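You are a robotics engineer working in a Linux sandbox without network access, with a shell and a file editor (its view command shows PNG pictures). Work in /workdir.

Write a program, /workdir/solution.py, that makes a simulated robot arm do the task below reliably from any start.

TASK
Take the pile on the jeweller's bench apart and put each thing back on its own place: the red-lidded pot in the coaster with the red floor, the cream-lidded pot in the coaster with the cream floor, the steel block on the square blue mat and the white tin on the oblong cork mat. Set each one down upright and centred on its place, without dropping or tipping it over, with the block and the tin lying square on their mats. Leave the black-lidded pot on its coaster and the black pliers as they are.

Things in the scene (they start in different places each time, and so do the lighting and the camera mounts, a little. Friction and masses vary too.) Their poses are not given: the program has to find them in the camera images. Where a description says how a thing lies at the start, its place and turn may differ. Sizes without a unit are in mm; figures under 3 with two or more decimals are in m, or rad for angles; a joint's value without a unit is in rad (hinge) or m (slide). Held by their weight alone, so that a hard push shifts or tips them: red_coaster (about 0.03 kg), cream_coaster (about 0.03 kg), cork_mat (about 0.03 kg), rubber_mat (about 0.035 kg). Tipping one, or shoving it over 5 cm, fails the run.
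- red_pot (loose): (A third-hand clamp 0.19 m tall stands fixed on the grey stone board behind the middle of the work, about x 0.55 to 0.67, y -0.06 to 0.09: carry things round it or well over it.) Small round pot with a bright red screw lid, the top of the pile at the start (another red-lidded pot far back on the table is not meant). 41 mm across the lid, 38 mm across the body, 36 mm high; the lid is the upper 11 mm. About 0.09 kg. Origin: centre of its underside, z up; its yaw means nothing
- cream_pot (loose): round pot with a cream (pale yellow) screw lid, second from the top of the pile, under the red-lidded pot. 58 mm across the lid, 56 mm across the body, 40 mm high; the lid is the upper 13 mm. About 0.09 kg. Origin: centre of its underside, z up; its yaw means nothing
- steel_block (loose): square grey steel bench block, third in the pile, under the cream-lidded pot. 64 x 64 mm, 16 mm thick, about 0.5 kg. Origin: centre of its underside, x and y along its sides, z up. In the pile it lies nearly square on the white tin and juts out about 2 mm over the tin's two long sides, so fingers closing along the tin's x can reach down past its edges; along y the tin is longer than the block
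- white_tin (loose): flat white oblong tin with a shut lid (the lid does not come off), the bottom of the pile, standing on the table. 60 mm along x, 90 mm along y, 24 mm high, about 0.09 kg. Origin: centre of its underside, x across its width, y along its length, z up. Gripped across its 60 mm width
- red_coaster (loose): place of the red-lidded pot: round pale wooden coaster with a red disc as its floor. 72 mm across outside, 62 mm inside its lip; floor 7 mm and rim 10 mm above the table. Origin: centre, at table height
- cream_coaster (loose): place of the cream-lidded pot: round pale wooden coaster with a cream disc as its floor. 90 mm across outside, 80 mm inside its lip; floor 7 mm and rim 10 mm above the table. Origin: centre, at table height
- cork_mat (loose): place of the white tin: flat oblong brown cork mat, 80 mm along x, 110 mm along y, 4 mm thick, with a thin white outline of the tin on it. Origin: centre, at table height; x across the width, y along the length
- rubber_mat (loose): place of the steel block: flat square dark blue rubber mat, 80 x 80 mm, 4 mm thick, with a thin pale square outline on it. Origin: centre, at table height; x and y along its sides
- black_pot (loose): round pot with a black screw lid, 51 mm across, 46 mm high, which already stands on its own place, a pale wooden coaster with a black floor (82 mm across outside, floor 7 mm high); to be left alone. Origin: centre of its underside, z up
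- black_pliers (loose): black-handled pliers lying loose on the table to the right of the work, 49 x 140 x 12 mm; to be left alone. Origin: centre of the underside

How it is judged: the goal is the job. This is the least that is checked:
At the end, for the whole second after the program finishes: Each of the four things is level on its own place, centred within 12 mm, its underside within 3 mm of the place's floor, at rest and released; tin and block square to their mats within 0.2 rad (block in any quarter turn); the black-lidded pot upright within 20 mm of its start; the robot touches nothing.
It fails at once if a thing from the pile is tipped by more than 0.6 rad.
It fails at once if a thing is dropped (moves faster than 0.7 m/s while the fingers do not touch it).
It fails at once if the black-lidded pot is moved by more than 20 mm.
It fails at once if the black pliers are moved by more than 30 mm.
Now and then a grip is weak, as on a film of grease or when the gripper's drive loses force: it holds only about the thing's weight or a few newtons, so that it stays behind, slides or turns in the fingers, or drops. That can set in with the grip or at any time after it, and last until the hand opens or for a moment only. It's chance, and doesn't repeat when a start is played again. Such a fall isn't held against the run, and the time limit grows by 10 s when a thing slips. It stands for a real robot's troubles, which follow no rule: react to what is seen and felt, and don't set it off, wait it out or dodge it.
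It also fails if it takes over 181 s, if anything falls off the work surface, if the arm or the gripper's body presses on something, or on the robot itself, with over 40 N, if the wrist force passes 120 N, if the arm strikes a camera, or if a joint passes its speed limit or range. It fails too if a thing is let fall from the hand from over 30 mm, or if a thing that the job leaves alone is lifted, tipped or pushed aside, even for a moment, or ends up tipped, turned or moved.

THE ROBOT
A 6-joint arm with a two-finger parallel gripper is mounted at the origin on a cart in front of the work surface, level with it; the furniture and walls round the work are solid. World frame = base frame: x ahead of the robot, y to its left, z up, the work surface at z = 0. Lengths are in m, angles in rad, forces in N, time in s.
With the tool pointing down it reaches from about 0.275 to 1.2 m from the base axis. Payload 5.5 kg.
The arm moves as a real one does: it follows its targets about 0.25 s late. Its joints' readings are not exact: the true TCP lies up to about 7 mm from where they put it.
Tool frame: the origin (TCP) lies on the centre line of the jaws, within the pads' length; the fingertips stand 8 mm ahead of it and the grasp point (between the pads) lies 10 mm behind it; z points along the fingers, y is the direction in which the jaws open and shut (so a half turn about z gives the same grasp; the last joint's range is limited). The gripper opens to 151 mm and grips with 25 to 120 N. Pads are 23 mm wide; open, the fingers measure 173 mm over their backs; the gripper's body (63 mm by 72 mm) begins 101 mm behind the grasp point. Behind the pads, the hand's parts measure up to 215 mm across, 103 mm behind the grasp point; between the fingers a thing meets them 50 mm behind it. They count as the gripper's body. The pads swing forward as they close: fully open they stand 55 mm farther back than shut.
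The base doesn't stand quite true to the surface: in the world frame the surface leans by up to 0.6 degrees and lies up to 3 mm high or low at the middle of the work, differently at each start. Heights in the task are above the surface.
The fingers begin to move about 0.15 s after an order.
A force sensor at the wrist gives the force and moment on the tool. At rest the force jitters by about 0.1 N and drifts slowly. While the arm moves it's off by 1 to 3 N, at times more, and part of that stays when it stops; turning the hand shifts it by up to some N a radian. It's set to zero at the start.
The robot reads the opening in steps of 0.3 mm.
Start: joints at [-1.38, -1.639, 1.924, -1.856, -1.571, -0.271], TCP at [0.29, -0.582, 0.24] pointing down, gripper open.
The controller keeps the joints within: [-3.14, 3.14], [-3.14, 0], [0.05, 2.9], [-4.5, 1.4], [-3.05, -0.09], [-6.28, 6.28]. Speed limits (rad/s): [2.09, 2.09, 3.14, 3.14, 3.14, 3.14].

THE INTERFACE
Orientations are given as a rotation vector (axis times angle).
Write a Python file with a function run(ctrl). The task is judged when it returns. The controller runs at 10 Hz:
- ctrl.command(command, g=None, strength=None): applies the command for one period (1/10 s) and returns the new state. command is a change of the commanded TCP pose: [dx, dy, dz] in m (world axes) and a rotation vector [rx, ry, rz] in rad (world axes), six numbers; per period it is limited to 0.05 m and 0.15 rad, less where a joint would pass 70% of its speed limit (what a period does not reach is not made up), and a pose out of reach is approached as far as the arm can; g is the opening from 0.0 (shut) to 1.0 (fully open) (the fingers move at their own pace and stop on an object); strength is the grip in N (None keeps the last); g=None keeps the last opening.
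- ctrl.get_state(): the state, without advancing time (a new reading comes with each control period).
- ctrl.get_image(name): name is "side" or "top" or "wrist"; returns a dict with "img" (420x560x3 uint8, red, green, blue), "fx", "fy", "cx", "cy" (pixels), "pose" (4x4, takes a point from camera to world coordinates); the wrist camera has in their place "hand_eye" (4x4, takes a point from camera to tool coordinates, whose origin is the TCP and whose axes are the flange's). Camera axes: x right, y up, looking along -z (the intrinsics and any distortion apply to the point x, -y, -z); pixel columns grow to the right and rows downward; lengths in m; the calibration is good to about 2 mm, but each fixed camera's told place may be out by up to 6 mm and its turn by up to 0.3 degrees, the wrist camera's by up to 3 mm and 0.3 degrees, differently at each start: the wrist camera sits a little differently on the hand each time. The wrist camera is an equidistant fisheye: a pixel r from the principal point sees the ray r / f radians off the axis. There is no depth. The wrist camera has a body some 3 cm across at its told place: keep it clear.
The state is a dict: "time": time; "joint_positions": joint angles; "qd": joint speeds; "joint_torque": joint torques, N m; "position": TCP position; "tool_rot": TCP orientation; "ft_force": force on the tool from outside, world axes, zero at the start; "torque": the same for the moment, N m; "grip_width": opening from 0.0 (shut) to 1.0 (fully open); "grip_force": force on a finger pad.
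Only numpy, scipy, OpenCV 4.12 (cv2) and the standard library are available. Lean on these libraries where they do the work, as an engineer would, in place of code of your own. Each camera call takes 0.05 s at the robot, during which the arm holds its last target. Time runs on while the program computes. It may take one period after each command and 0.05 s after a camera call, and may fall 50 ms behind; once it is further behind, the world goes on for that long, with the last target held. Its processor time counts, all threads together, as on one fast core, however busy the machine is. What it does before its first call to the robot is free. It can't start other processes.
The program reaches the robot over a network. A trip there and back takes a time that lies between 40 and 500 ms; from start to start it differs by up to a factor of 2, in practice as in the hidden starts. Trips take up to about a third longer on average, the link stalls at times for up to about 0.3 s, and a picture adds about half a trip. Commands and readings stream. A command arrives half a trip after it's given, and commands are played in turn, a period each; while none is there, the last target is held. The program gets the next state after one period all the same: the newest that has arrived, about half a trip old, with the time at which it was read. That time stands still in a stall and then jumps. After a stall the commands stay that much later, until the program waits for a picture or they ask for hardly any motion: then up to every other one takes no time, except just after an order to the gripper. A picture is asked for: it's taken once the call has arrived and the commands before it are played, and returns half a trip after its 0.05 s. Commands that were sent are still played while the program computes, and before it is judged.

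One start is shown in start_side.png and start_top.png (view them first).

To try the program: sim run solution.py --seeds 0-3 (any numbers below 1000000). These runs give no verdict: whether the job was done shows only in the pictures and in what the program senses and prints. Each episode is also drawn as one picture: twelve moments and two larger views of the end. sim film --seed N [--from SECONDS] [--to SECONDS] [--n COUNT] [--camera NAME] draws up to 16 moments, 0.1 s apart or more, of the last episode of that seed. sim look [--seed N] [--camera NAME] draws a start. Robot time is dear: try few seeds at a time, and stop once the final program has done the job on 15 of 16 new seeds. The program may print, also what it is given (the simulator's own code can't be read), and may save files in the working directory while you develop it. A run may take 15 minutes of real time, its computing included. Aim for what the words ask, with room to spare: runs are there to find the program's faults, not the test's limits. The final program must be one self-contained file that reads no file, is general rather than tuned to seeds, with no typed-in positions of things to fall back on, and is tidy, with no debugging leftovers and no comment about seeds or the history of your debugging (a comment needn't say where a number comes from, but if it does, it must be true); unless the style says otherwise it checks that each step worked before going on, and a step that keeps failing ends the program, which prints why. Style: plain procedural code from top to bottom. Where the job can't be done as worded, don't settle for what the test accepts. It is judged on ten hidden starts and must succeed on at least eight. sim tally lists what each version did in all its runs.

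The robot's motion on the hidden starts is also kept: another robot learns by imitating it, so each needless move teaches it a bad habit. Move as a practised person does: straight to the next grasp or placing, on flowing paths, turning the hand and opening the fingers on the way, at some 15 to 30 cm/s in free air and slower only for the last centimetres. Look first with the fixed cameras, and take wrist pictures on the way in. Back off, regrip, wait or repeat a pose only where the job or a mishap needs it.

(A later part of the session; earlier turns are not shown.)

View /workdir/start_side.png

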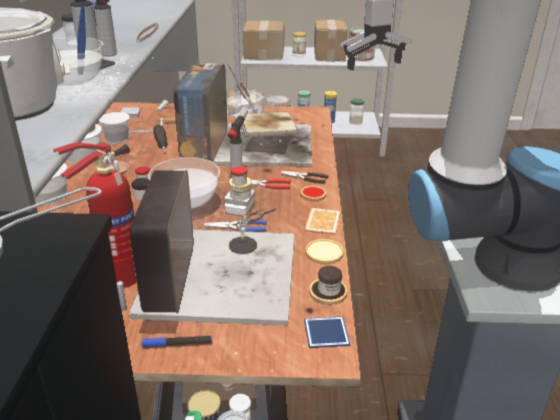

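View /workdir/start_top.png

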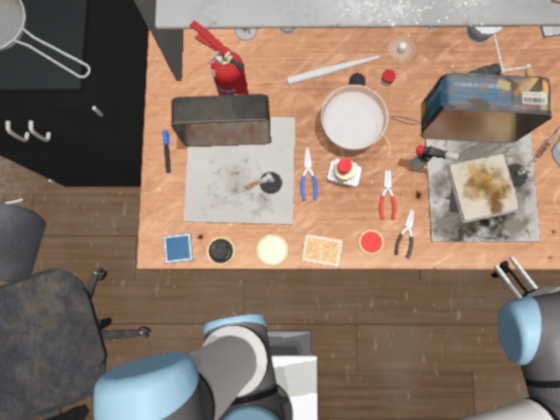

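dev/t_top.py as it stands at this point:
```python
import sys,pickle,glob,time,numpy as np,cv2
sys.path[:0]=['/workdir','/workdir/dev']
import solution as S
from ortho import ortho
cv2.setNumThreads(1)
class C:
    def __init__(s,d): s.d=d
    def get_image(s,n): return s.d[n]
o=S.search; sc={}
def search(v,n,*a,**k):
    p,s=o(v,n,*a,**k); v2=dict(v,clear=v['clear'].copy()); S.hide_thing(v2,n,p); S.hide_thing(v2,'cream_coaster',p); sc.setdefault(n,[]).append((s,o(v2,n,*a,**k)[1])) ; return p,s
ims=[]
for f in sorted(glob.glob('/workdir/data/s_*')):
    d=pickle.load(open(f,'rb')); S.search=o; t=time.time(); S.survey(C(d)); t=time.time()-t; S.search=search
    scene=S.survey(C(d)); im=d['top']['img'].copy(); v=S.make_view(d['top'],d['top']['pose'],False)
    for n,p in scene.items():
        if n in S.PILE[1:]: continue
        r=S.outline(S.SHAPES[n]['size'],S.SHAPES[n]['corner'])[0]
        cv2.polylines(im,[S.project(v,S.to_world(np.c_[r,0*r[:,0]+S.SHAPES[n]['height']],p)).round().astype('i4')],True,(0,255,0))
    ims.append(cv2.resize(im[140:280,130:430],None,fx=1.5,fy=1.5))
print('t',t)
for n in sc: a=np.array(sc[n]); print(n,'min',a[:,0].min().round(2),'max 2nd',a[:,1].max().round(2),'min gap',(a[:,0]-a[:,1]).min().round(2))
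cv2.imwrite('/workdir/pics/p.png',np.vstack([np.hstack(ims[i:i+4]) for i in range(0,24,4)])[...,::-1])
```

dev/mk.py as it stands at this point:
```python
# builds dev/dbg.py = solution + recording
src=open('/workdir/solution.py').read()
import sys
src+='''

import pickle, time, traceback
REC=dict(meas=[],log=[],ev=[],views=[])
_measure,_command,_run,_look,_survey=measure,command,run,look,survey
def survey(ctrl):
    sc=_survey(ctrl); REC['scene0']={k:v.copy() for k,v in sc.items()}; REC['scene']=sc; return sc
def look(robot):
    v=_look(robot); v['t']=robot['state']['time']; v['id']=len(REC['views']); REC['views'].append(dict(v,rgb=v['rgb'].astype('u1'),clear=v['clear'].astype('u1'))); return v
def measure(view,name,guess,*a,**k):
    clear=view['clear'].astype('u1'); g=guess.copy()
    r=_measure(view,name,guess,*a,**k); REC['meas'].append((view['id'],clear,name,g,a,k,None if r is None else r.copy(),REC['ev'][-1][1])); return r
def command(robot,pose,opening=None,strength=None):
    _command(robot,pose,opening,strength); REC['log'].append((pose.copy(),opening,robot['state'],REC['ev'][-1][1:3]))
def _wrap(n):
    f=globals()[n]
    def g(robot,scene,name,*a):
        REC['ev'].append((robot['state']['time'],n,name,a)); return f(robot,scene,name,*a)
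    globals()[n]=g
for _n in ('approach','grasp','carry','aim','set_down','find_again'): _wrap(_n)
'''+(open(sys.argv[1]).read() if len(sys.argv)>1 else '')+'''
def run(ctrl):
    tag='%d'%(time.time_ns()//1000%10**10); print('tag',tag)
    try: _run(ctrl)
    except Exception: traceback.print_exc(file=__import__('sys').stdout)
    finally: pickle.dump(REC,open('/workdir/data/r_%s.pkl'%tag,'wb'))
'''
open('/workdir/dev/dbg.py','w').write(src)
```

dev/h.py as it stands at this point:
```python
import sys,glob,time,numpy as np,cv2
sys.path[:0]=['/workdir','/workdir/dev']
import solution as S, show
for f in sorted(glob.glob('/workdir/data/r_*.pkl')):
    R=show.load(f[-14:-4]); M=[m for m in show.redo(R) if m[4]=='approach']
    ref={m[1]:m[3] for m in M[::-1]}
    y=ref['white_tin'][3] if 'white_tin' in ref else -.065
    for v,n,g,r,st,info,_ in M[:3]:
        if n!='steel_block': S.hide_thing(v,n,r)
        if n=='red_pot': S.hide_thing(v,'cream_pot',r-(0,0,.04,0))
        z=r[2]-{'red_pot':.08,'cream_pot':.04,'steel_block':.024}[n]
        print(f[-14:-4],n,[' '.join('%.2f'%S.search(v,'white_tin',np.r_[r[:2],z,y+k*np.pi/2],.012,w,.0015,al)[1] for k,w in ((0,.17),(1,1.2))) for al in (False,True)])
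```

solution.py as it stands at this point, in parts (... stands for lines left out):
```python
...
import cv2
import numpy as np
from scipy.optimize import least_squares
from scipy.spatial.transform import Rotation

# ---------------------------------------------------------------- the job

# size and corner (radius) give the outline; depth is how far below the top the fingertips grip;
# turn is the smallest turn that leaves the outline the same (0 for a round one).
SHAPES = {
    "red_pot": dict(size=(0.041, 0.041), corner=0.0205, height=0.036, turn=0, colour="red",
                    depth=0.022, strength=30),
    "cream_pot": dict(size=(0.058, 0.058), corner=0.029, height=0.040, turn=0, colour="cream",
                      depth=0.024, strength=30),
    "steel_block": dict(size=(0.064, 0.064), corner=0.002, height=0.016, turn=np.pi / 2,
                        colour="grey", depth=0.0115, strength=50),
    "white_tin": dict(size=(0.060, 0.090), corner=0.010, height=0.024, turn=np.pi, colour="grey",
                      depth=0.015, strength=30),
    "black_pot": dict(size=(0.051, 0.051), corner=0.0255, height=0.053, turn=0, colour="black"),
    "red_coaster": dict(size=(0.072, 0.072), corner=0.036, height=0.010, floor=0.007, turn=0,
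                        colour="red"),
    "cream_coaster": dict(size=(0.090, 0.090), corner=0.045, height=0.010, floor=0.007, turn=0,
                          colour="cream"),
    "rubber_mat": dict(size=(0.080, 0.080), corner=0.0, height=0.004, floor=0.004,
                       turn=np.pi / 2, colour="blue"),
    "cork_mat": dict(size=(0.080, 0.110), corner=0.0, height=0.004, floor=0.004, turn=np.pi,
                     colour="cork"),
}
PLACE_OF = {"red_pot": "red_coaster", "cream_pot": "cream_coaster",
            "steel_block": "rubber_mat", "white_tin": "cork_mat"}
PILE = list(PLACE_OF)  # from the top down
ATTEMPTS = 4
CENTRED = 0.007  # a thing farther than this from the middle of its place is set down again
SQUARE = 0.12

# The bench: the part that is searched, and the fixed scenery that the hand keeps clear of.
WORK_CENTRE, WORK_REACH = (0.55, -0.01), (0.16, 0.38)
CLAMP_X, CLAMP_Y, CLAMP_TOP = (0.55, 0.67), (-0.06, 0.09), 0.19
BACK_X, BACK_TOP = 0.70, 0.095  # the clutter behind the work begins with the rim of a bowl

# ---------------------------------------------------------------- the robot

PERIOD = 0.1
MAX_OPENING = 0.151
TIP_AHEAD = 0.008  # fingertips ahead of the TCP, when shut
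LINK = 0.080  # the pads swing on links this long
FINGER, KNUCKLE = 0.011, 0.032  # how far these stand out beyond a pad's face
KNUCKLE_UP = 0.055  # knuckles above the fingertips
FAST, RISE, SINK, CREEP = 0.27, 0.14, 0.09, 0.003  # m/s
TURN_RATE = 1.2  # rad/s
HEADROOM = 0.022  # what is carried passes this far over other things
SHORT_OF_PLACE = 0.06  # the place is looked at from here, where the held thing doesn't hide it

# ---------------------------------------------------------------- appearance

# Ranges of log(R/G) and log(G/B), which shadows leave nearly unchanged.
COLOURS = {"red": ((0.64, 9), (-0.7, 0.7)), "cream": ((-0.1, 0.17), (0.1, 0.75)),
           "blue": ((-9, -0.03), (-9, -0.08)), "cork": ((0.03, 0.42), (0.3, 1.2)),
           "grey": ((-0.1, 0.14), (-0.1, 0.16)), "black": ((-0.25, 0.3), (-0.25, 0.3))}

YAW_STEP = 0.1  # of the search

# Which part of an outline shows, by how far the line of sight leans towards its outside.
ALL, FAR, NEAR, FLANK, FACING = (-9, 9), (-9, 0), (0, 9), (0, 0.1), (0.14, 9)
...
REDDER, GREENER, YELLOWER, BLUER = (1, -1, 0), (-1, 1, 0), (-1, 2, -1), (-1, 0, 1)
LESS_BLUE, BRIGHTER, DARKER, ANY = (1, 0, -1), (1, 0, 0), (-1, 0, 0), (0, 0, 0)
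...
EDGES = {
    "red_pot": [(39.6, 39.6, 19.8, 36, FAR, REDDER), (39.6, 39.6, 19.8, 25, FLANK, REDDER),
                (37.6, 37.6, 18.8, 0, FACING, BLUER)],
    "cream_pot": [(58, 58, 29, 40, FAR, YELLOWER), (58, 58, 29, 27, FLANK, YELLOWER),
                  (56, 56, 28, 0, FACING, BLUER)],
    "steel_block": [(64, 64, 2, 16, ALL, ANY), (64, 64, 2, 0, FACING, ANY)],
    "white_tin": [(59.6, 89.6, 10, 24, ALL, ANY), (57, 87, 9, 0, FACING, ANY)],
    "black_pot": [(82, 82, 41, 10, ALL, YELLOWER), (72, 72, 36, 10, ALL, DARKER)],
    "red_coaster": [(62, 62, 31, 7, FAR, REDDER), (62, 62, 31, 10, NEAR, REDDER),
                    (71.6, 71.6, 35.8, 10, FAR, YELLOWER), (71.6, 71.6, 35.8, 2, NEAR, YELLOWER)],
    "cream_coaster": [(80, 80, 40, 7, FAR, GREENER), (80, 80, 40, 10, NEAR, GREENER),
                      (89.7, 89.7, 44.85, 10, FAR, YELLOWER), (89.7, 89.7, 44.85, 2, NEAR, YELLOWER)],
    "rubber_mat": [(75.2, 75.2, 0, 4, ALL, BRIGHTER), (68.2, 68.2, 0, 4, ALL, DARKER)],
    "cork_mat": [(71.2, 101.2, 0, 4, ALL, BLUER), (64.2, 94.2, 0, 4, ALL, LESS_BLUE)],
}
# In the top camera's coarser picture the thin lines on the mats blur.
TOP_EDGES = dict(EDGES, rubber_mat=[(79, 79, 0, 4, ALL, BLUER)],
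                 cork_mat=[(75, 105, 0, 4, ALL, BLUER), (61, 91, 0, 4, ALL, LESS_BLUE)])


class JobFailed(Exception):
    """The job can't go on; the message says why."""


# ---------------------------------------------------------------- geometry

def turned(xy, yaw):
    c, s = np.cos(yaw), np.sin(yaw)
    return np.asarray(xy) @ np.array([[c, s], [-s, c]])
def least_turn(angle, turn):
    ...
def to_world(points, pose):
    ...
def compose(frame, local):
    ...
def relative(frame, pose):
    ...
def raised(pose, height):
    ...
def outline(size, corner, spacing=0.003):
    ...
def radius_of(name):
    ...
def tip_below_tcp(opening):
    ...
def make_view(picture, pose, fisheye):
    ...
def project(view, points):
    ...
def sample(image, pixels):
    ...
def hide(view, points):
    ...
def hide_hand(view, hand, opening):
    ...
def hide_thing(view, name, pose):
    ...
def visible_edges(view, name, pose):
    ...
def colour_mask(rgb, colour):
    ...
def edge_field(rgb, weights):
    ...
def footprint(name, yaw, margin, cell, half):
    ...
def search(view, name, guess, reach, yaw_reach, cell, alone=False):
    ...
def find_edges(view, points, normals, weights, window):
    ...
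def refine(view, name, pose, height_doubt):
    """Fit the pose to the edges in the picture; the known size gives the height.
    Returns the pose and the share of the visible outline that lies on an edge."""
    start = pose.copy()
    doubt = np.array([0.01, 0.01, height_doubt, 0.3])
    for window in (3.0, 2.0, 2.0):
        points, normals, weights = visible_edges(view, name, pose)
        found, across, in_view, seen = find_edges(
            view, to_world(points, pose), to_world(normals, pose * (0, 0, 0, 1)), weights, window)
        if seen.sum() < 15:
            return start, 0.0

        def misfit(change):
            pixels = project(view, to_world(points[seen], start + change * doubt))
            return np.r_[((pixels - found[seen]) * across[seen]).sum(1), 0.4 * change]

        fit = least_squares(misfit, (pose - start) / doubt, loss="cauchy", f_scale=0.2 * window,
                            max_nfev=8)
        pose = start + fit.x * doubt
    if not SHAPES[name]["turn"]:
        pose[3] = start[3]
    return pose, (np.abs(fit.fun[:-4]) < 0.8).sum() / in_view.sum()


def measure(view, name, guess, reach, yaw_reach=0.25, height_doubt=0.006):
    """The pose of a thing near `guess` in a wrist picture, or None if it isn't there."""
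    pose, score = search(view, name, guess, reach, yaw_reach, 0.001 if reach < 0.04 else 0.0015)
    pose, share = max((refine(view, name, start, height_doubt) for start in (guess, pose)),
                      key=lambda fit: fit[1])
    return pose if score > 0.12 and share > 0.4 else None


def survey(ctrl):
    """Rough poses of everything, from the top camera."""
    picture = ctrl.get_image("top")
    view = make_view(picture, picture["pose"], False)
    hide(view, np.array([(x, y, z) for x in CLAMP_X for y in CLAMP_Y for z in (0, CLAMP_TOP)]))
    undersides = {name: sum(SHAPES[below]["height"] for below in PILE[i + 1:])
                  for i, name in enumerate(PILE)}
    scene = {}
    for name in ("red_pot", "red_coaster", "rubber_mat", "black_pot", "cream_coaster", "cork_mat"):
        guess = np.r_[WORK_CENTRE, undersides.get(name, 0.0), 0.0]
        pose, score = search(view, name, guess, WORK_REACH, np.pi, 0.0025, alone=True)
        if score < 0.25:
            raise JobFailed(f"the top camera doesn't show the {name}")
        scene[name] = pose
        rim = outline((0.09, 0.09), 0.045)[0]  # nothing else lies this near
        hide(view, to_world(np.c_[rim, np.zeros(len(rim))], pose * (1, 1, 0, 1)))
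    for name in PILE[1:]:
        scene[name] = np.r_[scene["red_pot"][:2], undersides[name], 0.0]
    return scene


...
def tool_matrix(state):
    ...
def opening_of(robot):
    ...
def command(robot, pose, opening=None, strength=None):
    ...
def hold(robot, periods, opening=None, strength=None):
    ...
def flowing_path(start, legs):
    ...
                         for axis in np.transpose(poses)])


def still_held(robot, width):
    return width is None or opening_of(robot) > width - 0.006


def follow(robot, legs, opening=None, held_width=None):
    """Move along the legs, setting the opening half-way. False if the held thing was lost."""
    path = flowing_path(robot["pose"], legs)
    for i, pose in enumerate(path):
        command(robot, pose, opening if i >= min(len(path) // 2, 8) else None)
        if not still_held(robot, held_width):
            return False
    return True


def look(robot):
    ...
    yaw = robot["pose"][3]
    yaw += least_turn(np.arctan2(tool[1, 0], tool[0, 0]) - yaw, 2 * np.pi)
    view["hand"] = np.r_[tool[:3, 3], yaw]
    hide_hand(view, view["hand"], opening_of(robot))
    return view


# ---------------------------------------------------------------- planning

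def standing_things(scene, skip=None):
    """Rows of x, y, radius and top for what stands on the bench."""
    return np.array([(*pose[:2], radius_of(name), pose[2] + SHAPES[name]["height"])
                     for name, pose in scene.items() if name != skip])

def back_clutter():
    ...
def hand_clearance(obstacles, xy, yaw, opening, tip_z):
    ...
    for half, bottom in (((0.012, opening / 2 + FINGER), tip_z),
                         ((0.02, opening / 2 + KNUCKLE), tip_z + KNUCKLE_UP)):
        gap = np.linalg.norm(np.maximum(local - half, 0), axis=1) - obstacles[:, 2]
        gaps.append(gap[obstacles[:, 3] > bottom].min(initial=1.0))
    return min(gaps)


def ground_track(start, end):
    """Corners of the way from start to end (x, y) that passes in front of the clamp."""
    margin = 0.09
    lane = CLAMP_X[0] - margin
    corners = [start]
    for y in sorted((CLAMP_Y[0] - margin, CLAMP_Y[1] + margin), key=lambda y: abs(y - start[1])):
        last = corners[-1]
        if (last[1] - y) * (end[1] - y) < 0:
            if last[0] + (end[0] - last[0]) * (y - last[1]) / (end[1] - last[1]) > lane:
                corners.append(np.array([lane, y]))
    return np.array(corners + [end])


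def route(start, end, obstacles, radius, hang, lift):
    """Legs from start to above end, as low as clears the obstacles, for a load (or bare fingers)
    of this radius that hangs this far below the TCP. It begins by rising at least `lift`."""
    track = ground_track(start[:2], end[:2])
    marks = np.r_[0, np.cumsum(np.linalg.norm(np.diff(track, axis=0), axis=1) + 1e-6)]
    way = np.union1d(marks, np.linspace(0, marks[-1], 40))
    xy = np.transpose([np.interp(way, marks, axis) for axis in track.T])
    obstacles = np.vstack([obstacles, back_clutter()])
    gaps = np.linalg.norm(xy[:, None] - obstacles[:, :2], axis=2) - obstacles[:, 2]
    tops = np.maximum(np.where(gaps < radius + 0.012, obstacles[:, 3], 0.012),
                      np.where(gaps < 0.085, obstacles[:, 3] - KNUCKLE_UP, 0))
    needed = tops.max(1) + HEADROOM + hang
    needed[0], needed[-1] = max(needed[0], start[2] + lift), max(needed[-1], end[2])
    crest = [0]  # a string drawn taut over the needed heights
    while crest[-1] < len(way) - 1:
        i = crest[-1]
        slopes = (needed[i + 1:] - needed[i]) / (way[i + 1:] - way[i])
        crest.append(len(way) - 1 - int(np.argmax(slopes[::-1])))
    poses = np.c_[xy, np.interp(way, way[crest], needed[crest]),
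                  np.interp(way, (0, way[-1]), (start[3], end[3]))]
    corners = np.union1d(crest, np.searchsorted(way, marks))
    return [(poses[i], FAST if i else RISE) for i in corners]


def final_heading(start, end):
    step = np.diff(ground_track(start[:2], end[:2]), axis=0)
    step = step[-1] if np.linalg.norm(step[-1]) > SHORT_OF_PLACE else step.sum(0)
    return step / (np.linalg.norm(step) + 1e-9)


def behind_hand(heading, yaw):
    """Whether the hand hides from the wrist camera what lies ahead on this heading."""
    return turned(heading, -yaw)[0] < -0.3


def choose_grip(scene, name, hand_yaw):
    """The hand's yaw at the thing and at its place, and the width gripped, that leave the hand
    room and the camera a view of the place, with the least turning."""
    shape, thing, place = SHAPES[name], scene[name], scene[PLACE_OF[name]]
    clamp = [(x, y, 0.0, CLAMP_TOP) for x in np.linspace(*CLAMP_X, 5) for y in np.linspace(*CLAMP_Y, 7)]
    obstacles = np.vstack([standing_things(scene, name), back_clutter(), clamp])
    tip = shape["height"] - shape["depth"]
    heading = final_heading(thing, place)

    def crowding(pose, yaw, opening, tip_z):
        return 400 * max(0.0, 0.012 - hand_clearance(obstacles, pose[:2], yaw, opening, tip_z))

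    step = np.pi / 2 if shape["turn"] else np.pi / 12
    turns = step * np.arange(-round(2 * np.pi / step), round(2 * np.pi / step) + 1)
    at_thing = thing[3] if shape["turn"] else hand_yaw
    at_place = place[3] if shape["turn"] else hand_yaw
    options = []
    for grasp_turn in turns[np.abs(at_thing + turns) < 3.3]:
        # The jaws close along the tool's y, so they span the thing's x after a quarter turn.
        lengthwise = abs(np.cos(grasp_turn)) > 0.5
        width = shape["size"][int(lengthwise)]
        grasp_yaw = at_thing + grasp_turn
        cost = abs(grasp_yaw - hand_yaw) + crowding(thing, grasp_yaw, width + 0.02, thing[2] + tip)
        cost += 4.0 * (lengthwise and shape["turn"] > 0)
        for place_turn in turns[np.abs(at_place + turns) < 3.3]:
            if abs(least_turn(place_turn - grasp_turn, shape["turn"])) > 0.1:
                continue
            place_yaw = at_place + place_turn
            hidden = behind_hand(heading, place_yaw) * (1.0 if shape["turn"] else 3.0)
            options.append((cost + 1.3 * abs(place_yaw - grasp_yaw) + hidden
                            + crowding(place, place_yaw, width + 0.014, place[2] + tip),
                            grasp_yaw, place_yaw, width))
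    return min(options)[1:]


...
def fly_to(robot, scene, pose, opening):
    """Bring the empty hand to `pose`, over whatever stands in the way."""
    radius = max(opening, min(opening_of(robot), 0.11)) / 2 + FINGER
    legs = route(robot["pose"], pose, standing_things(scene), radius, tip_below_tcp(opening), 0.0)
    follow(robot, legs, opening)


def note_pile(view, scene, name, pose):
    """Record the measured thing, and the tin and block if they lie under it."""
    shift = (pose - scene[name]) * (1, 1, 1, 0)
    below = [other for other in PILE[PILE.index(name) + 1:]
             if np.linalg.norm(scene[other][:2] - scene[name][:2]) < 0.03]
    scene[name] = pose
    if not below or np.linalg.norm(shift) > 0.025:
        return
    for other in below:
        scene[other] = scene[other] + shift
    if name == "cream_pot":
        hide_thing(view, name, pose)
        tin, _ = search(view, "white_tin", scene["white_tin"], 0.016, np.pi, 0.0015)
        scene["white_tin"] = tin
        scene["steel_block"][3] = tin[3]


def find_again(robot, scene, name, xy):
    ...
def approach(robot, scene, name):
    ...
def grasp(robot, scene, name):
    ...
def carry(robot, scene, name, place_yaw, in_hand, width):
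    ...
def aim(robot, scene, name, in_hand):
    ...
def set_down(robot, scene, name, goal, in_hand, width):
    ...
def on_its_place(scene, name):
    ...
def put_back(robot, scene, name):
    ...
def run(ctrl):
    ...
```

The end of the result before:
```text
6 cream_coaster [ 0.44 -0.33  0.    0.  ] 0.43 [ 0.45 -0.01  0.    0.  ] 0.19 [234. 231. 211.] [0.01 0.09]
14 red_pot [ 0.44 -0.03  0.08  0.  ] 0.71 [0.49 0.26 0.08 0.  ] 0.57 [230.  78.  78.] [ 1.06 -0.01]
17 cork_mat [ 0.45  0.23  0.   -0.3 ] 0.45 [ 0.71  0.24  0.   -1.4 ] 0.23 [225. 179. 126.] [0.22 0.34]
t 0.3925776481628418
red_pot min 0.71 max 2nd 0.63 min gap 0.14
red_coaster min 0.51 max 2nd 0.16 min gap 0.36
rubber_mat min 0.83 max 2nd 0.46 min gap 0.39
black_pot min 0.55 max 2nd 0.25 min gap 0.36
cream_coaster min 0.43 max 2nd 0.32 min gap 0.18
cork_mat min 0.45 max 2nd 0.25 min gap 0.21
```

```bash
cd /workdir; python3 - <<'E'
s=open('solution.py').read()
def rep(a,b):
    global s
    assert s.count(a)==1,(a,s.count(a)); s=s.replace(a,b)
def between(a,b,new):
    global s
    i=s.index(a); j=s.index(b,i) if b else len(s); s=s[:i]+new+s[j:]
rep('("red_pot", "red_coaster", "rubber_mat"','("red_coaster", "red_pot", "rubber_mat"')
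rep("(0.1, 0.75)","(0.06, 0.75)")
rep("depth=0.022, strength=30","depth=0.022, strength=25")
rep("depth=0.024, strength=30","depth=0.024, strength=25")
rep("depth=0.0115, strength=50","depth=0.012, strength=40")
rep("depth=0.015, strength=30","depth=0.015, strength=25")
rep("0.27, 0.14, 0.09, 0.003","0.27, 0.14, 0.09, 0.004")
rep('''ATTEMPTS = 4''','''UNDERSIDE = {name: sum(SHAPES[below]["height"] for below in PILE[i + 1:])
             for i, name in enumerate(PILE)}  # in the pile, above the table
ATTEMPTS = 4''')
rep('''    undersides = {name: sum(SHAPES[below]["height"] for below in PILE[i + 1:])
                  for i, name in enumerate(PILE)}
''','')
s=s.replace("undersides","UNDERSIDE")
rep('''

class JobFailed''','''# How far out the height of each may be when it's judged from its size in a wrist picture.
HEIGHT_ERROR = {"red_pot": 0.002, "cream_pot": 0.0016, "steel_block": 0.001, "white_tin": 0.0008,
                "red_coaster": 0.0015, "cream_coaster": 0.0015, "rubber_mat": 0.0007,
                "cork_mat": 0.0007}


class JobFailed''')
rep('''    """Fit the pose to the edges in the picture; the known size gives the height.
''','''    """Fit the pose to the edges in the picture. Its height follows from the known size, or is kept
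    if `height_doubt` is 0.
''')
rep('''def survey(ctrl):''','''def share_in_view(view, name, pose):
    points = to_world(visible_edges(view, name, pose)[0], pose)
    return sample(view["clear"], project(view, points)[None]).mean()


def at_height(view, name, pose, z):
    """The pose moved along the line of sight until it is at height z."""
    sight = raised(pose, SHAPES[name]["height"])[:3] - view["pose"][:3, 3]
    return pose + np.r_[sight * (z - pose[2]) / sight[2], 0.0]


def level_terms(xy):
    """The table's height, as the arm finds it, is a weighted sum of these: an offset, two slopes,
    and the arm's error that grows with its reach."""
    return np.r_[0.006, 0.008 * (xy - WORK_CENTRE), 0.008 * (np.hypot(*xy) - WORK_CENTRE[0])]


def table_level(levels, xy):
    """The table's height at xy, from all readings (xy, height, error) so far."""
    rows = np.vstack([np.eye(4)] + [level_terms(at) / error for at, _, error in levels])
    values = np.r_[np.zeros(4), [height / error for _, height, error in levels]]
    return level_terms(xy) @ np.linalg.lstsq(rows, values, rcond=None)[0]


def levelled(view, levels, name, pose):
    """Count a measured place, or thing in the pile, as a reading of the table's height.
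    Returns its pose at the height that all readings agree on."""
    underside = UNDERSIDE.get(name, 0.0)
    error = np.hypot(HEIGHT_ERROR[name] / max(share_in_view(view, name, pose), 0.3),
                     0.004 * np.linalg.norm(pose[:2] - view["pose"][:2, 3]))
    levels.append((pose[:2], pose[2] - underside, error))
    return at_height(view, name, pose, table_level(levels, pose[:2]) + underside)


def survey(ctrl):''')
between('def follow(','# ---------------------------------------------------------------- planning','''def stop_sinking(robot, opening):
    """Hold the hand at the height it has reached, which lags behind its target."""
    x, y, z, yaw = robot["pose"]
    command(robot, np.array([x, y, max(z, robot["state"]["position"][2]), yaw]), opening)


def follow(robot, legs, opening=None, held_width=None):
    """Move along the legs, setting the opening on the way. False if the held thing was lost."""
    path = flowing_path(robot["pose"], legs)
    for i, pose in enumerate(path):
        command(robot, pose, opening if i >= min(len(path) // 2, 8) else None)
        if not still_held(robot, held_width):
            return False
    return True


def look(robot):
    """A wrist picture, once the arm has all but caught up with its target."""
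    hold(robot, 3)
    before = robot["state"]
    picture = robot["ctrl"].get_image("wrist")
    robot["state"] = robot["ctrl"].get_state()
    tool = tool_matrix(robot["state"])
    tool[:3, 3] += 0.2 * (before["position"] - tool[:3, 3])  # the picture falls between the readings
    view = make_view(picture, tool @ picture["hand_eye"], True)
    yaw = robot["pose"][3]
    yaw += least_turn(np.arctan2(tool[1, 0], tool[0, 0]) - yaw, 2 * np.pi)
    view["hand"] = np.r_[tool[:3, 3], yaw]
    hide_hand(view, view["hand"], opening_of(robot))
    return view


''')
between('def ground_track(','def route(','''def near_clamp(points):
    """Whether the hand, turned any way, could touch the clamp from one of these points (x, y)."""
    low, high = np.transpose([CLAMP_X, CLAMP_Y])
    return np.linalg.norm(points - np.clip(points, low, high), axis=-1).min() < CLAMP_MARGIN


def ground_track(start, end):
    """Corners of the way from start to end (x, y) that passes in front of the clamp."""
    lane = CLAMP_X[0] - CLAMP_MARGIN - 0.005
    corners = [start]
    for y in sorted((CLAMP_Y[0] - 0.06, CLAMP_Y[1] + 0.06), key=lambda y: abs(y - start[1])):
        last = corners[-1]
        if (last[1] - y) * (end[1] - y) < 0 and near_clamp(np.linspace(last, end, 40)):
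            if last[0] + (end[0] - last[0]) * (y - last[1]) / (end[1] - last[1]) > lane:
                corners.append(np.array([lane, y]))
    return np.array(corners + [end])


''')
rep("BACK_X, BACK_TOP =","CLAMP_MARGIN = 0.085\nBACK_X, BACK_TOP =")
between('def behind_hand(','def choose_grip(','''def towards_camera(heading, yaw):
    """1 if the heading leads out under the wrist camera, -1 if it leads behind the hand."""
    return turned(heading, -yaw)[0]


''')
rep('''            hidden = behind_hand(heading, place_yaw) * (1.0 if shape["turn"] else 3.0)
''','''            ahead = towards_camera(heading, place_yaw)
            hidden = 1.0 * (ahead < BEHIND) if shape["turn"] else 3.0 * max(0.0, 0.4 - ahead)
''')
rep("SHORT_OF_PLACE = 0.06 ","BEHIND = -0.3  # a place farther round than this is hidden by the hand on the way in\nSHORT_OF_PLACE = 0.06 ")
between('def note_pile(',None,'''def measure_places(view, scene, levels):
    """Measure the places that are in full view."""
    for name in PLACE_OF.values():
        if share_in_view(view, name, scene[name]) > 0.95:
            pose = measure(view, name, scene[name], 0.022, 0.1)
            if pose is not None:
                scene[name] = levelled(view, levels, name, pose)


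def measure_in_pile(view, scene, levels, name):
    """Measure the top thing of the pile, and update what lies under it. None if it isn't there."""
    guess, reach = scene[name], 0.025
    if name == "steel_block":
        # The tin's ends would pass for the block's edges, so find them first and mask them.
        tin, _ = search(view, "white_tin", scene["white_tin"], 0.014, np.pi, 0.0015, alone=True)
        for side in (-1, 1):
            end = [(x, side * y, SHAPES["white_tin"]["height"]) for x in (-0.027, 0.027) for y in (0.042, 0.056)]
            hide(view, to_world(np.array(end), tin))
        scene["white_tin"] = tin
        guess, reach = np.r_[tin[:2], guess[2], tin[3]], 0.009
    pose = measure(view, name, guess, reach, 0.2)
    if pose is None:
        return None
    if name == PILE[0]:
        measure_places(view, scene, levels)
    pose = levelled(view, levels, name, pose)
    for below in PILE[PILE.index(name) + 1:]:
        scene[below] = np.r_[pose[:2], pose[2] - UNDERSIDE[name] + UNDERSIDE[below], scene[below][3]]
    if name == "cream_pot":
        hide_thing(view, name, pose)
        tin, _ = search(view, "white_tin", scene["white_tin"], 0.012, np.pi, 0.0015, alone=True)
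        scene["steel_block"][3] = scene["white_tin"][3] = tin[3]
    return pose


def find_again(robot, scene, levels, name, xy):
    """Look round xy for a thing that slipped or was shifted, and record where it is, and where
    the things are that it may have knocked."""
    for height, reach in ((0.13, 0.13), (0.22, 0.26)):
        above = np.r_[xy - turned((0.03, 0), robot["pose"][3]), height, robot["pose"][3]]
        while near_clamp(above[:2]):
            above[0] -= 0.01
        fly_to(robot, scene, above, SHAPES[name]["size"][0] + 0.02)
        view = look(robot)
        on_table = np.r_[xy, table_level(levels, xy) + 0.003, 0.0]
        matches = [search(view, name, on_table, reach, np.pi, 0.002, alone=name.endswith("pot"))]
        if np.linalg.norm(scene[name][:2] - xy) < reach:
            matches.append(search(view, name, scene[name], 0.03, 0.5, 0.0015))
        fits = [(*refine(view, name, pose, 0.015), score) for pose, score in matches]
        pose, share, score = max(fits, key=lambda fit: fit[1] * fit[2])
        if score > 0.35 and share > 0.55:
            scene[name] = pose
            hide_thing(view, name, pose)
            for other in PILE[:PILE.index(name)]:
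                if share_in_view(view, other, scene[other]) > 0.9:
                    seen = measure(view, other, scene[other], 0.03, 0.5, height_doubt=0.0)
                    scene[other] = scene[other] if seen is None else seen
            return
    raise JobFailed(f"the {name} is nowhere to be seen standing upright")


def approach(robot, scene, levels, name, in_pile):
    """Come in over the thing and measure it. False if it isn't where it was thought to be."""
    yaw, _, width = choose_grip(scene, name, robot["pose"][3])
    top = scene[name][2] + SHAPES[name]["height"]
    fly_to(robot, scene, np.r_[scene[name][:2], top + 0.035, yaw], width + 0.02)
    view = look(robot)
    if in_pile:
        pose = measure_in_pile(view, scene, levels, name)
    else:
        pose = measure(view, name, scene[name], 0.012)
    if pose is not None:
        scene[name] = pose
    return pose is not None


def squeeze(robot, opening, strength):
    """Close the fingers from this opening and wait until they stand still."""
    for _ in range(15):
        before = robot["state"]
        command(robot, robot["pose"], 0.0, strength)
        closed_by = (before["grip_width"] - robot["state"]["grip_width"]) * MAX_OPENING
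        fresh = robot["state"]["time"] > before["time"] + PERIOD / 2
        if opening_of(robot) < opening - 0.005 and (
                robot["state"]["grip_force"] > 0.8 * strength or fresh and closed_by < 0.0005):
            return


def grasp(robot, scene, name):
    """Go down round the thing and grip it. Returns the hand's yaw for the place and the thing's
    pose in the hand, or None if the fingers got no firm hold of it."""
    shape, thing = SHAPES[name], scene[name]
    yaw, place_yaw, width = choose_grip(scene, name, robot["pose"][3])
    tip_z = thing[2] + shape["height"] - shape["depth"]
    pose = np.r_[thing[:2], tip_z + tip_below_tcp(width), yaw]
    lined_up = np.r_[pose[:2], robot["pose"][2] - 0.008, yaw]
    follow(robot, [(lined_up, SINK), (pose, SINK)], width + 0.02)
    for _ in range(2):
        squeeze(robot, width + 0.02, shape["strength"])
        on_thing = -0.0045 < opening_of(robot) - width < 0.003
        if on_thing and robot["state"]["grip_force"] > 0.5 * shape["strength"]:
            return place_yaw, relative(np.r_[robot["state"]["position"], yaw], thing)
        hold(robot, 7, width + 0.02)
        if not on_thing:
            break
    return None


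def carry(robot, scene, name, place_yaw, in_hand, width):
    """Lift the thing and bring it to where its place can be looked at. False if it was lost."""
    place = scene[PLACE_OF[name]]
    heading = final_heading(robot["pose"], place)
    distance = np.linalg.norm(place[:2] - robot["pose"][:2])
    short, height = min(SHORT_OF_PLACE, 0.6 * distance), 0.04
    if towards_camera(heading, place_yaw) < BEHIND or distance < SHORT_OF_PLACE:
        short, height = 0.0, 0.075  # from here the camera sees the place past the thing's end
    end = np.r_[place[:2] - short * heading, place[2] + height - in_hand[2], place_yaw]
    legs = route(robot["pose"], end, standing_things(scene, name), radius_of(name), -in_hand[2], 0.02)
    return follow(robot, legs, held_width=width)


def aim(view, scene, levels, name, in_hand):
    """Measure the held thing and its place in one picture. Returns the hand's pose that sets the
    thing on the place, and the thing's pose in the hand."""
    place_name = PLACE_OF[name]
    expected = compose(view["hand"], in_hand)
    held = measure(view, name, expected, 0.012, 0.1)
    if held is None:
        held = expected
    elif held[2] - expected[2] > -2.5 * HEIGHT_ERROR[name]:  # it hasn't slid down
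        held = at_height(view, name, held, expected[2] + np.clip(held[2] - expected[2], -0.002, 0.0))
    hide_thing(view, name, held)
    place = measure(view, place_name, scene[place_name], 0.025)
    if place is None:
        place = measure(view, place_name, scene[place_name], 0.06, 0.8)
    if place is None:
        raise JobFailed(f"the wrist camera doesn't show the {place_name}")
    scene[place_name] = place = levelled(view, levels, place_name, place)
    in_hand = relative(view["hand"], held)
    yaw = view["hand"][3] + least_turn(place[3] - held[3], SHAPES[name]["turn"])
    floor = place[2] + SHAPES[place_name]["floor"]
    return np.r_[place[:2] - turned(in_hand[:2], yaw), floor - in_hand[2], yaw], in_hand


def set_down(robot, scene, name, goal, in_hand, width):
    """Lower the thing until its place is felt to bear it, and let go. False if it was lost."""
    resting = robot["state"]["ft_force"][2]
    obstacles = standing_things(scene, name)
    obstacles = obstacles[obstacles[:, 3] > 0.02]
    legs = route(robot["pose"], raised(goal, 0.02), obstacles, radius_of(name), -in_hand[2], 0.0)
    legs += [(raised(goal, 0.008), SINK), (raised(goal, 0.0025), SINK / 3)]
    path = flowing_path(robot["pose"], legs)
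    creep = [raised(path[-1], -CREEP * PERIOD * i) for i in range(1, 25)]
    for pose in [*path, *creep]:
        command(robot, pose)
        if not still_held(robot, width):
            return False
        low = robot["state"]["position"][2] < goal[2] + 0.02
        if low and robot["state"]["ft_force"][2] - resting > TOUCH:
            break
    stop_sinking(robot, width + 0.016)
    floor = goal[2] + in_hand[2]
    x, y, _, yaw = compose(robot["pose"], in_hand)
    scene[name] = np.array([x, y, floor, yaw])
    return True


def on_its_place(scene, name):
    x, y, _, yaw = scene[name] - scene[PLACE_OF[name]]
    return np.hypot(x, y) < CENTRED and abs(least_turn(yaw, SHAPES[name]["turn"])) < SQUARE


def transfer(robot, scene, levels, name, place_yaw, in_hand):
    """Carry the gripped thing to its place and set it down. False if it was lost on the way."""
    width = opening_of(robot)
    if not carry(robot, scene, name, place_yaw, in_hand, width):
        return False
    view = look(robot)
    if not still_held(robot, width):
        return False
    goal, in_hand = aim(view, scene, levels, name, in_hand)
    return set_down(robot, scene, name, goal, in_hand, width)


def put_back(robot, scene, levels, name, in_pile):
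    """Move one thing to its place, trying again after a mishap."""
    for _ in range(ATTEMPTS):
        if not approach(robot, scene, levels, name, in_pile):
            trouble = "it isn't where it was last seen"
            find_again(robot, scene, levels, name, scene[name][:2])
        elif on_its_place(scene, name):
            return
        elif (grip := grasp(robot, scene, name)) is None:
            trouble = "the fingers got no firm hold of it"
        elif not transfer(robot, scene, levels, name, *grip):
            trouble = "it slipped out of the fingers"
            stop_sinking(robot, None)
            find_again(robot, scene, levels, name, robot["state"]["position"][:2])
        else:
            seen = measure(look(robot), name, scene[name], 0.012, 0.2, height_doubt=0.0)
            if seen is not None:
                scene[name] = seen
                if on_its_place(scene, name):
                    return
            trouble = "it isn't seen centred on its place"
        print(f"{name}: {trouble}")
        in_pile = False
    raise JobFailed(f"the {name} isn't on its place after {ATTEMPTS} tries: {trouble}")


def run(ctrl):
    state = ctrl.get_state()
    tool = tool_matrix(state)
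    robot = dict(ctrl=ctrl, state=state, pose=np.r_[tool[:3, 3], np.arctan2(tool[1, 0], tool[0, 0])])
    levels = []
    try:
        scene = survey(ctrl)
        for name in PILE:
            put_back(robot, scene, levels, name, in_pile=True)
        for name in PILE:
            if not on_its_place(scene, name):  # knocked by a thing that slipped
                put_back(robot, scene, levels, name, in_pile=False)
    except JobFailed as reason:
        print(f"Stopped: {reason}.")
        return
    follow(robot, [(raised(robot["pose"], 0.07), RISE)])
    print("All four things are on their places.")
''')
rep("TURN_RATE = 1.2  # rad/s\n","TURN_RATE = 1.2  # rad/s\nTOUCH = 4.5  # N\n")
open('solution.py','w').write(s)
t=open('dev/mk.py').read()
i=t.index("def _wrap"); j=t.index("'''+(open")
t=t[:i]+'''def _wrap(n):
    f=globals()[n]
    def g(*a):
        k=[i for i,x in enumerate(a) if isinstance(x,str)][0]
        REC['ev'].append((a[0]['t'] if n=='aim' else a[0]['state']['time'],n,a[k],a[k+1:])); return f(*a)
    globals()[n]=g
for _n in ('approach','grasp','carry','aim','set_down','find_again'): _wrap(_n)
'''+t[j:]
open('dev/mk.py','w').write(t)
E
python3 dev/t_top.py; python3 dev/mk.py; mkdir -p data/old; mv data/r_* data/old/; sim run dev/dbg.py --seeds 0,5,6,7
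```

```text
t 0.3977973461151123
red_coaster min 0.51 max 2nd 0.29 min gap 0.25
red_pot min 0.71 max 2nd 0.4 min gap 0.36
rubber_mat min 0.83 max 2nd 0.46 min gap 0.39
black_pot min 0.55 max 2nd 0.25 min gap 0.36
cream_coaster min 0.65 max 2nd 0.33 min gap 0.37
cork_mat min 0.45 max 2nd 0.25 min gap 0.21
seed 0: ran (12.94 s, 0.51 s of it while the program computed)
  peaks (forces smoothed over 0.04 s; joint_speed as a share of its limit): {'wrist_N': 15.62, 'joint_speed': 0.27}
  printed:
    /workdir/dev/dbg.py:343: RuntimeWarning: invalid value encountered in divide
      fit = least_squares(misfit, (pose - start) / doubt, loss="cauchy", f_scale=0.2 * window,
    tag 9316871173
    Traceback (most recent call last):
      File "/workdir/dev/dbg.py", line 860, in run
        try: _run(ctrl)
             ~~~~^^^^^^
      File "/workdir/dev/dbg.py", line 827, in run
        put_back(robot, scene, levels, name, in_pile=True)
        ~~~~~~~~^^^^^^^^^^^^^^^^^^^^^^^^^^^^^^^^^^^^^^^^^^
      File "/workdir/dev/dbg.py", line 808, in put_back
        seen = measure(look(robot), name, scene[name], 0.012, 0.2, height_doubt=0.0)
      File "/workdir/dev/dbg.py", line 847, in measure
        r=_measure(view,name,guess,*a,**k); REC['meas'].append((view['id'],clear,name,g,a,k,None if r is None else r.copy(),REC['ev'][-1][1])); return r
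      File "/workdir/dev/dbg.py", line 354, in measure
        pose, share = max((refine(view, name, start, height_doubt) for start in (guess, pose)),
                      ~~~^^^^^^^^^^^^^^^^^^^^^^^^^^^^^^^^^^^^^^^^^^^^^^^^^^^^^^^^^^^^^^^^^^^^^^
      File "/workdir/dev/dbg.py", line 354, in <genexpr>
        pose, share = max((refine(view, name, start, height_doubt) for start in (guess, pose)),
                           ~~~~~~^^^^^^^^^^^^^^^^^^^^^^^^^^^^^^^^^
      File "/workdir/dev/dbg.py", line 343, in refine
        fit = least_squares(misfit, (pose - start) / doubt, loss="cauchy", f_scale=0.2 * window,
    ValueError: Initial guess is outside of provided bounds
seed 5: ran (12.68 s, 0.62 s of it while the program computed)
  peaks (forces smoothed over 0.04 s; joint_speed as a share of its limit): {'wrist_N': 20.06, 'joint_speed': 0.2}
  printed:
    /workdir/dev/dbg.py:343: RuntimeWarning: invalid value encountered in divide
      fit = least_squares(misfit, (pose - start) / doubt, loss="cauchy", f_scale=0.2 * window,
    tag 9316841807
    Traceback (most recent call last):
      File "/workdir/dev/dbg.py", line 860, in run
        try: _run(ctrl)
             ~~~~^^^^^^
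      File "/workdir/dev/dbg.py", line 827, in run
        put_back(robot, scene, levels, name, in_pile=True)
        ~~~~~~~~^^^^^^^^^^^^^^^^^^^^^^^^^^^^^^^^^^^^^^^^^^
      File "/workdir/dev/dbg.py", line 808, in put_back
        seen = measure(look(robot), name, scene[name], 0.012, 0.2, height_doubt=0.0)
      File "/workdir/dev/dbg.py", line 847, in measure
        r=_measure(view,name,guess,*a,**k); REC['meas'].append((view['id'],clear,name,g,a,k,None if r is None else r.copy(),REC['ev'][-1][1])); return r
      File "/workdir/dev/dbg.py", line 354, in measure
        pose, share = max((refine(view, name, start, height_doubt) for start in (guess, pose)),
                      ~~~^^^^^^^^^^^^^^^^^^^^^^^^^^^^^^^^^^^^^^^^^^^^^^^^^^^^^^^^^^^^^^^^^^^^^^
      File "/workdir/dev/dbg.py", line 354, in <genexpr>
        pose, share = max((refine(view, name, start, height_doubt) for start in (guess, pose)),
                           ~~~~~~^^^^^^^^^^^^^^^^^^^^^^^^^^^^^^^^^
      File "/workdir/dev/dbg.py", line 343, in refine
        fit = least_squares(misfit, (pose - start) / doubt, loss="cauchy", f_scale=0.2 * window,
    ValueError: Initial guess is outside of provided bounds
seed 6: ran (13.32 s, 0.57 s of it while the program computed)
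  peaks (forces smoothed over 0.04 s; joint_speed as a share of its limit): {'wrist_N': 16.48, 'joint_speed': 0.22}
  printed:
    /workdir/dev/dbg.py:343: RuntimeWarning: invalid value encountered in divide
      fit = least_squares(misfit, (pose - start) / doubt, loss="cauchy", f_scale=0.2 * window,
    tag 9316842203
    Traceback (most recent call last):
      File "/workdir/dev/dbg.py", line 860, in run
        try: _run(ctrl)
             ~~~~^^^^^^
      File "/workdir/dev/dbg.py", line 827, in run
        put_back(robot, scene, levels, name, in_pile=True)
        ~~~~~~~~^^^^^^^^^^^^^^^^^^^^^^^^^^^^^^^^^^^^^^^^^^
      File "/workdir/dev/dbg.py", line 808, in put_back
        seen = measure(look(robot), name, scene[name], 0.012, 0.2, height_doubt=0.0)
      File "/workdir/dev/dbg.py", line 847, in measure
        r=_measure(view,name,guess,*a,**k); REC['meas'].append((view['id'],clear,name,g,a,k,None if r is None else r.copy(),REC['ev'][-1][1])); return r
      File "/workdir/dev/dbg.py", line 354, in measure
        pose, share = max((refine(view, name, start, height_doubt) for start in (guess, pose)),
                      ~~~^^^^^^^^^^^^^^^^^^^^^^^^^^^^^^^^^^^^^^^^^^^^^^^^^^^^^^^^^^^^^^^^^^^^^^
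      File "/workdir/dev/dbg.py", line 354, in <genexpr>
        pose, share = max((refine(view, name, start, height_doubt) for start in (guess, pose)),
                           ~~~~~~^^^^^^^^^^^^^^^^^^^^^^^^^^^^^^^^^
      File "/workdir/dev/dbg.py", line 343, in refine
        fit = least_squares(misfit, (pose - start) / doubt, loss="cauchy", f_scale=0.2 * window,
    ValueError: Initial guess is outside of provided bounds
seed 7: ran (12.58 s, 0.6 s of it while the program computed)
  peaks (forces smoothed over 0.04 s; joint_speed as a share of its limit): {'wrist_N': 14.66, 'joint_speed': 0.23}
  printed:
    /workdir/dev/dbg.py:343: RuntimeWarning: invalid value encountered in divide
      fit = least_squares(misfit, (pose - start) / doubt, loss="cauchy", f_scale=0.2 * window,
    tag 9316841220
    Traceback (most recent call last):
      File "/workdir/dev/dbg.py", line 860, in run
        try: _run(ctrl)
             ~~~~^^^^^^
      File "/workdir/dev/dbg.py", line 827, in run
        put_back(robot, scene, levels, name, in_pile=True)
        ~~~~~~~~^^^^^^^^^^^^^^^^^^^^^^^^^^^^^^^^^^^^^^^^^^
      File "/workdir/dev/dbg.py", line 808, in put_back
        seen = measure(look(robot), name, scene[name], 0.012, 0.2, height_doubt=0.0)
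      File "/workdir/dev/dbg.py", line 847, in measure
        r=_measure(view,name,guess,*a,**k); REC['meas'].append((view['id'],clear,name,g,a,k,None if r is None else r.copy(),REC['ev'][-1][1])); return r
      File "/workdir/dev/dbg.py", line 354, in measure
        pose, share = max((refine(view, name, start, height_doubt) for start in (guess, pose)),
                      ~~~^^^^^^^^^^^^^^^^^^^^^^^^^^^^^^^^^^^^^^^^^^^^^^^^^^^^^^^^^^^^^^^^^^^^^^
      File "/workdir/dev/dbg.py", line 354, in <genexpr>
        pose, share = max((refine(view, name, start, height_doubt) for start in (guess, pose)),
                           ~~~~~~^^^^^^^^^^^^^^^^^^^^^^^^^^^^^^^^^
      File "/workdir/dev/dbg.py", line 343, in refine
        fit = least_squares(misfit, (pose - start) / doubt, loss="cauchy", f_scale=0.2 * window,
    ValueError: Initial guess is outside of provided bounds
seed 0 drawn, picture: /workdir/pics/film_35_0.png
seed 5 drawn, picture: /workdir/pics/film_35_5.png
seed 6 drawn, picture: /workdir/pics/film_35_6.png
seed 7 drawn, picture: /workdir/pics/film_35_7.png
4 run
```

```bash
cd /workdir; rm data/r_*; python3 - <<'E'
s=open('solution.py').read()
def rep(a,b):
    global s
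    assert s.count(a)==1,(a,s.count(a)); s=s.replace(a,b)
rep("    start = pose.copy()\n","    start, change = pose.copy(), np.zeros(4)\n")
rep('''        def misfit(change):
            pixels = project(view, to_world(points[seen], start + change * doubt))
            return np.r_[((pixels - found[seen]) * across[seen]).sum(1), 0.4 * change]

        fit = least_squares(misfit, (pose - start) / doubt, loss="cauchy", f_scale=0.2 * window,
                            max_nfev=8)
        pose = start + fit.x * doubt
''','''        def misfit(trial):
            pixels = project(view, to_world(points[seen], start + trial * doubt))
            return np.r_[((pixels - found[seen]) * across[seen]).sum(1), 0.4 * trial]

        fit = least_squares(misfit, change, loss="cauchy", f_scale=0.2 * window, max_nfev=8)
        change = fit.x
        pose = start + change * doubt
''')
open('solution.py','w').write(s)
E
cat > dev/sum.py <<'E'
import sys,glob,numpy as np
sys.path[:0]=['/workdir','/workdir/dev']
import solution as S, show
tags=sys.argv[1:] or [f[-14:-4] for f in sorted(glob.glob('/workdir/data/r_*.pkl'))]
T={}
for tag in tags:
    R=show.load(tag); sc=R['scene']; M=list(show.redo(R))
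    t=list(show.touches(R))
    for n,e,f in t: T.setdefault(n,[]).append((e,f))
    print(tag,'touch',' '.join('%.1f/%.0fN'%x[1:] for x in t),'| off',' '.join('%.1f'%(1e3*np.linalg.norm((sc[n]-sc[p])[:2])) for n,p in S.PLACE_OF.items()),'| yaw',' '.join('%.2f'%S.least_turn((sc[n]-sc[S.PLACE_OF[n]])[3],S.SHAPES[n]['turn']) for n in S.PILE[2:]),
      '| low',[(m[4],m[1],round(float(m[5]['score']),2),round(float(m[5]['share']),2)) for m in M if m[5]['share']<.62 or m[5]['score']<.22])
    w=[(round(l[2]['time'],1),round(l[2]['grip_force'])) for l in R['log'] if l[3][0] in('carry','aim') and l[2]['grip_force']<20]
    if w: print('    weak',w[0],w[-1])
    o=[(l[3],round(l[2]['time'],1),l[2]['ft_force'].round()) for l in R['log'] if l[3][0]!='set_down' and np.linalg.norm(l[2]['ft_force'])>25]
    if o: print('    force',o[0],len(o))
for n in T: print(n,np.nanmean(T[n],0),np.nanstd(T[n],0),np.nanmax(T[n],0))
E
python3 dev/mk.py; sim run dev/dbg.py --seeds 0 | tee /tmp/o; grep -q "All four" /tmp/o && sim run dev/dbg.py --seeds 5-8; python3 dev/sum.py
```

```text
seed 0: ran (43.03 s, 1.18 s of it while the program computed)
  peaks (forces smoothed over 0.04 s; joint_speed as a share of its limit): {'wrist_N': 69.84, 'joint_speed': 0.27}
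  printed:
    tag 9423879463
    All four things are on their places.
seed 0 drawn, picture: /workdir/pics/film_36_0.png
1 run
seed 5: ran (46.15 s, 1.35 s of it while the program computed)
  peaks (forces smoothed over 0.04 s; joint_speed as a share of its limit): {'wrist_N': 52.1, 'joint_speed': 0.42}
  printed:
    tag 9483673689
    All four things are on their places.
seed 6: ran (47.97 s, 1.23 s of it while the program computed)
  peaks (forces smoothed over 0.04 s; joint_speed as a share of its limit): {'wrist_N': 31.3, 'joint_speed': 0.49}
  printed:
    tag 9483690941
    All four things are on their places.
seed 7: ran (43.53 s, 1.23 s of it while the program computed)
  peaks (forces smoothed over 0.04 s; joint_speed as a share of its limit): {'wrist_N': 44.39, 'joint_speed': 0.28}
  printed:
    tag 9483672427
    All four things are on their places.
seed 8: ran (53.34 s, 1.39 s of it while the program computed)
  peaks (forces smoothed over 0.04 s; joint_speed as a share of its limit): {'wrist_N': 39.76, 'joint_speed': 0.31}
  printed:
    tag 9483738825
    white_tin: it slipped out of the fingers
    All four things are on their places.
seed 5 drawn, picture: /workdir/pics/film_40_5.png
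seed 6 drawn, picture: /workdir/pics/film_40_6.png
seed 7 drawn, picture: /workdir/pics/film_40_7.png
seed 8 drawn, picture: /workdir/pics/film_40_8.png
4 run
9423879463 touch 1.2/15N -2.2/17N 0.3/63N 0.6/20N | off 1.6 1.9 0.2 0.1 | yaw 0.00 0.01 | low []
    force (('grasp', 'steel_block'), 25.1, array([-12.,   5.,  33.])) 1
9483672427 touch -1.2/16N -1.0/19N -0.5/44N 0.8/24N | off 1.4 1.5 0.5 0.9 | yaw -0.00 0.00 | low []
9483673689 touch 2.8/24N -3.0/16N 1.3/52N -4.6/20N | off 1.4 0.8 1.0 0.6 | yaw 0.01 -0.00 | low [('set_down', 'white_tin', 0.63, 0.6)]
9483690941 touch -3.0/18N -2.2/20N 0.9/32N 0.9/24N | off 2.1 0.6 0.3 0.9 | yaw -0.00 0.00 | low []
    force (('grasp', 'steel_block'), 27.3, array([-9.,  7., 27.])) 1
9483738825 touch -3.1/23N -2.7/25N 0.2/35N 0.4/23N | off 2.8 1.9 0.2 0.7 | yaw -0.00 0.00 | low [('aim', 'cork_mat', 0.2, 1.0)]
    weak (39.8, 3) (40.6, 0)
red_pot [-0.7 19.5] [2.3 3.7] [ 2.8 24.4]
cream_pot [-2.2 19.5] [0.7 3. ] [-1.  24.8]
steel_block [ 0.5 45. ] [ 0.6 11.5] [ 1.3 63.1]
white_tin [-0.4 22.4] [2.1 1.8] [ 0.9 24.3]
```

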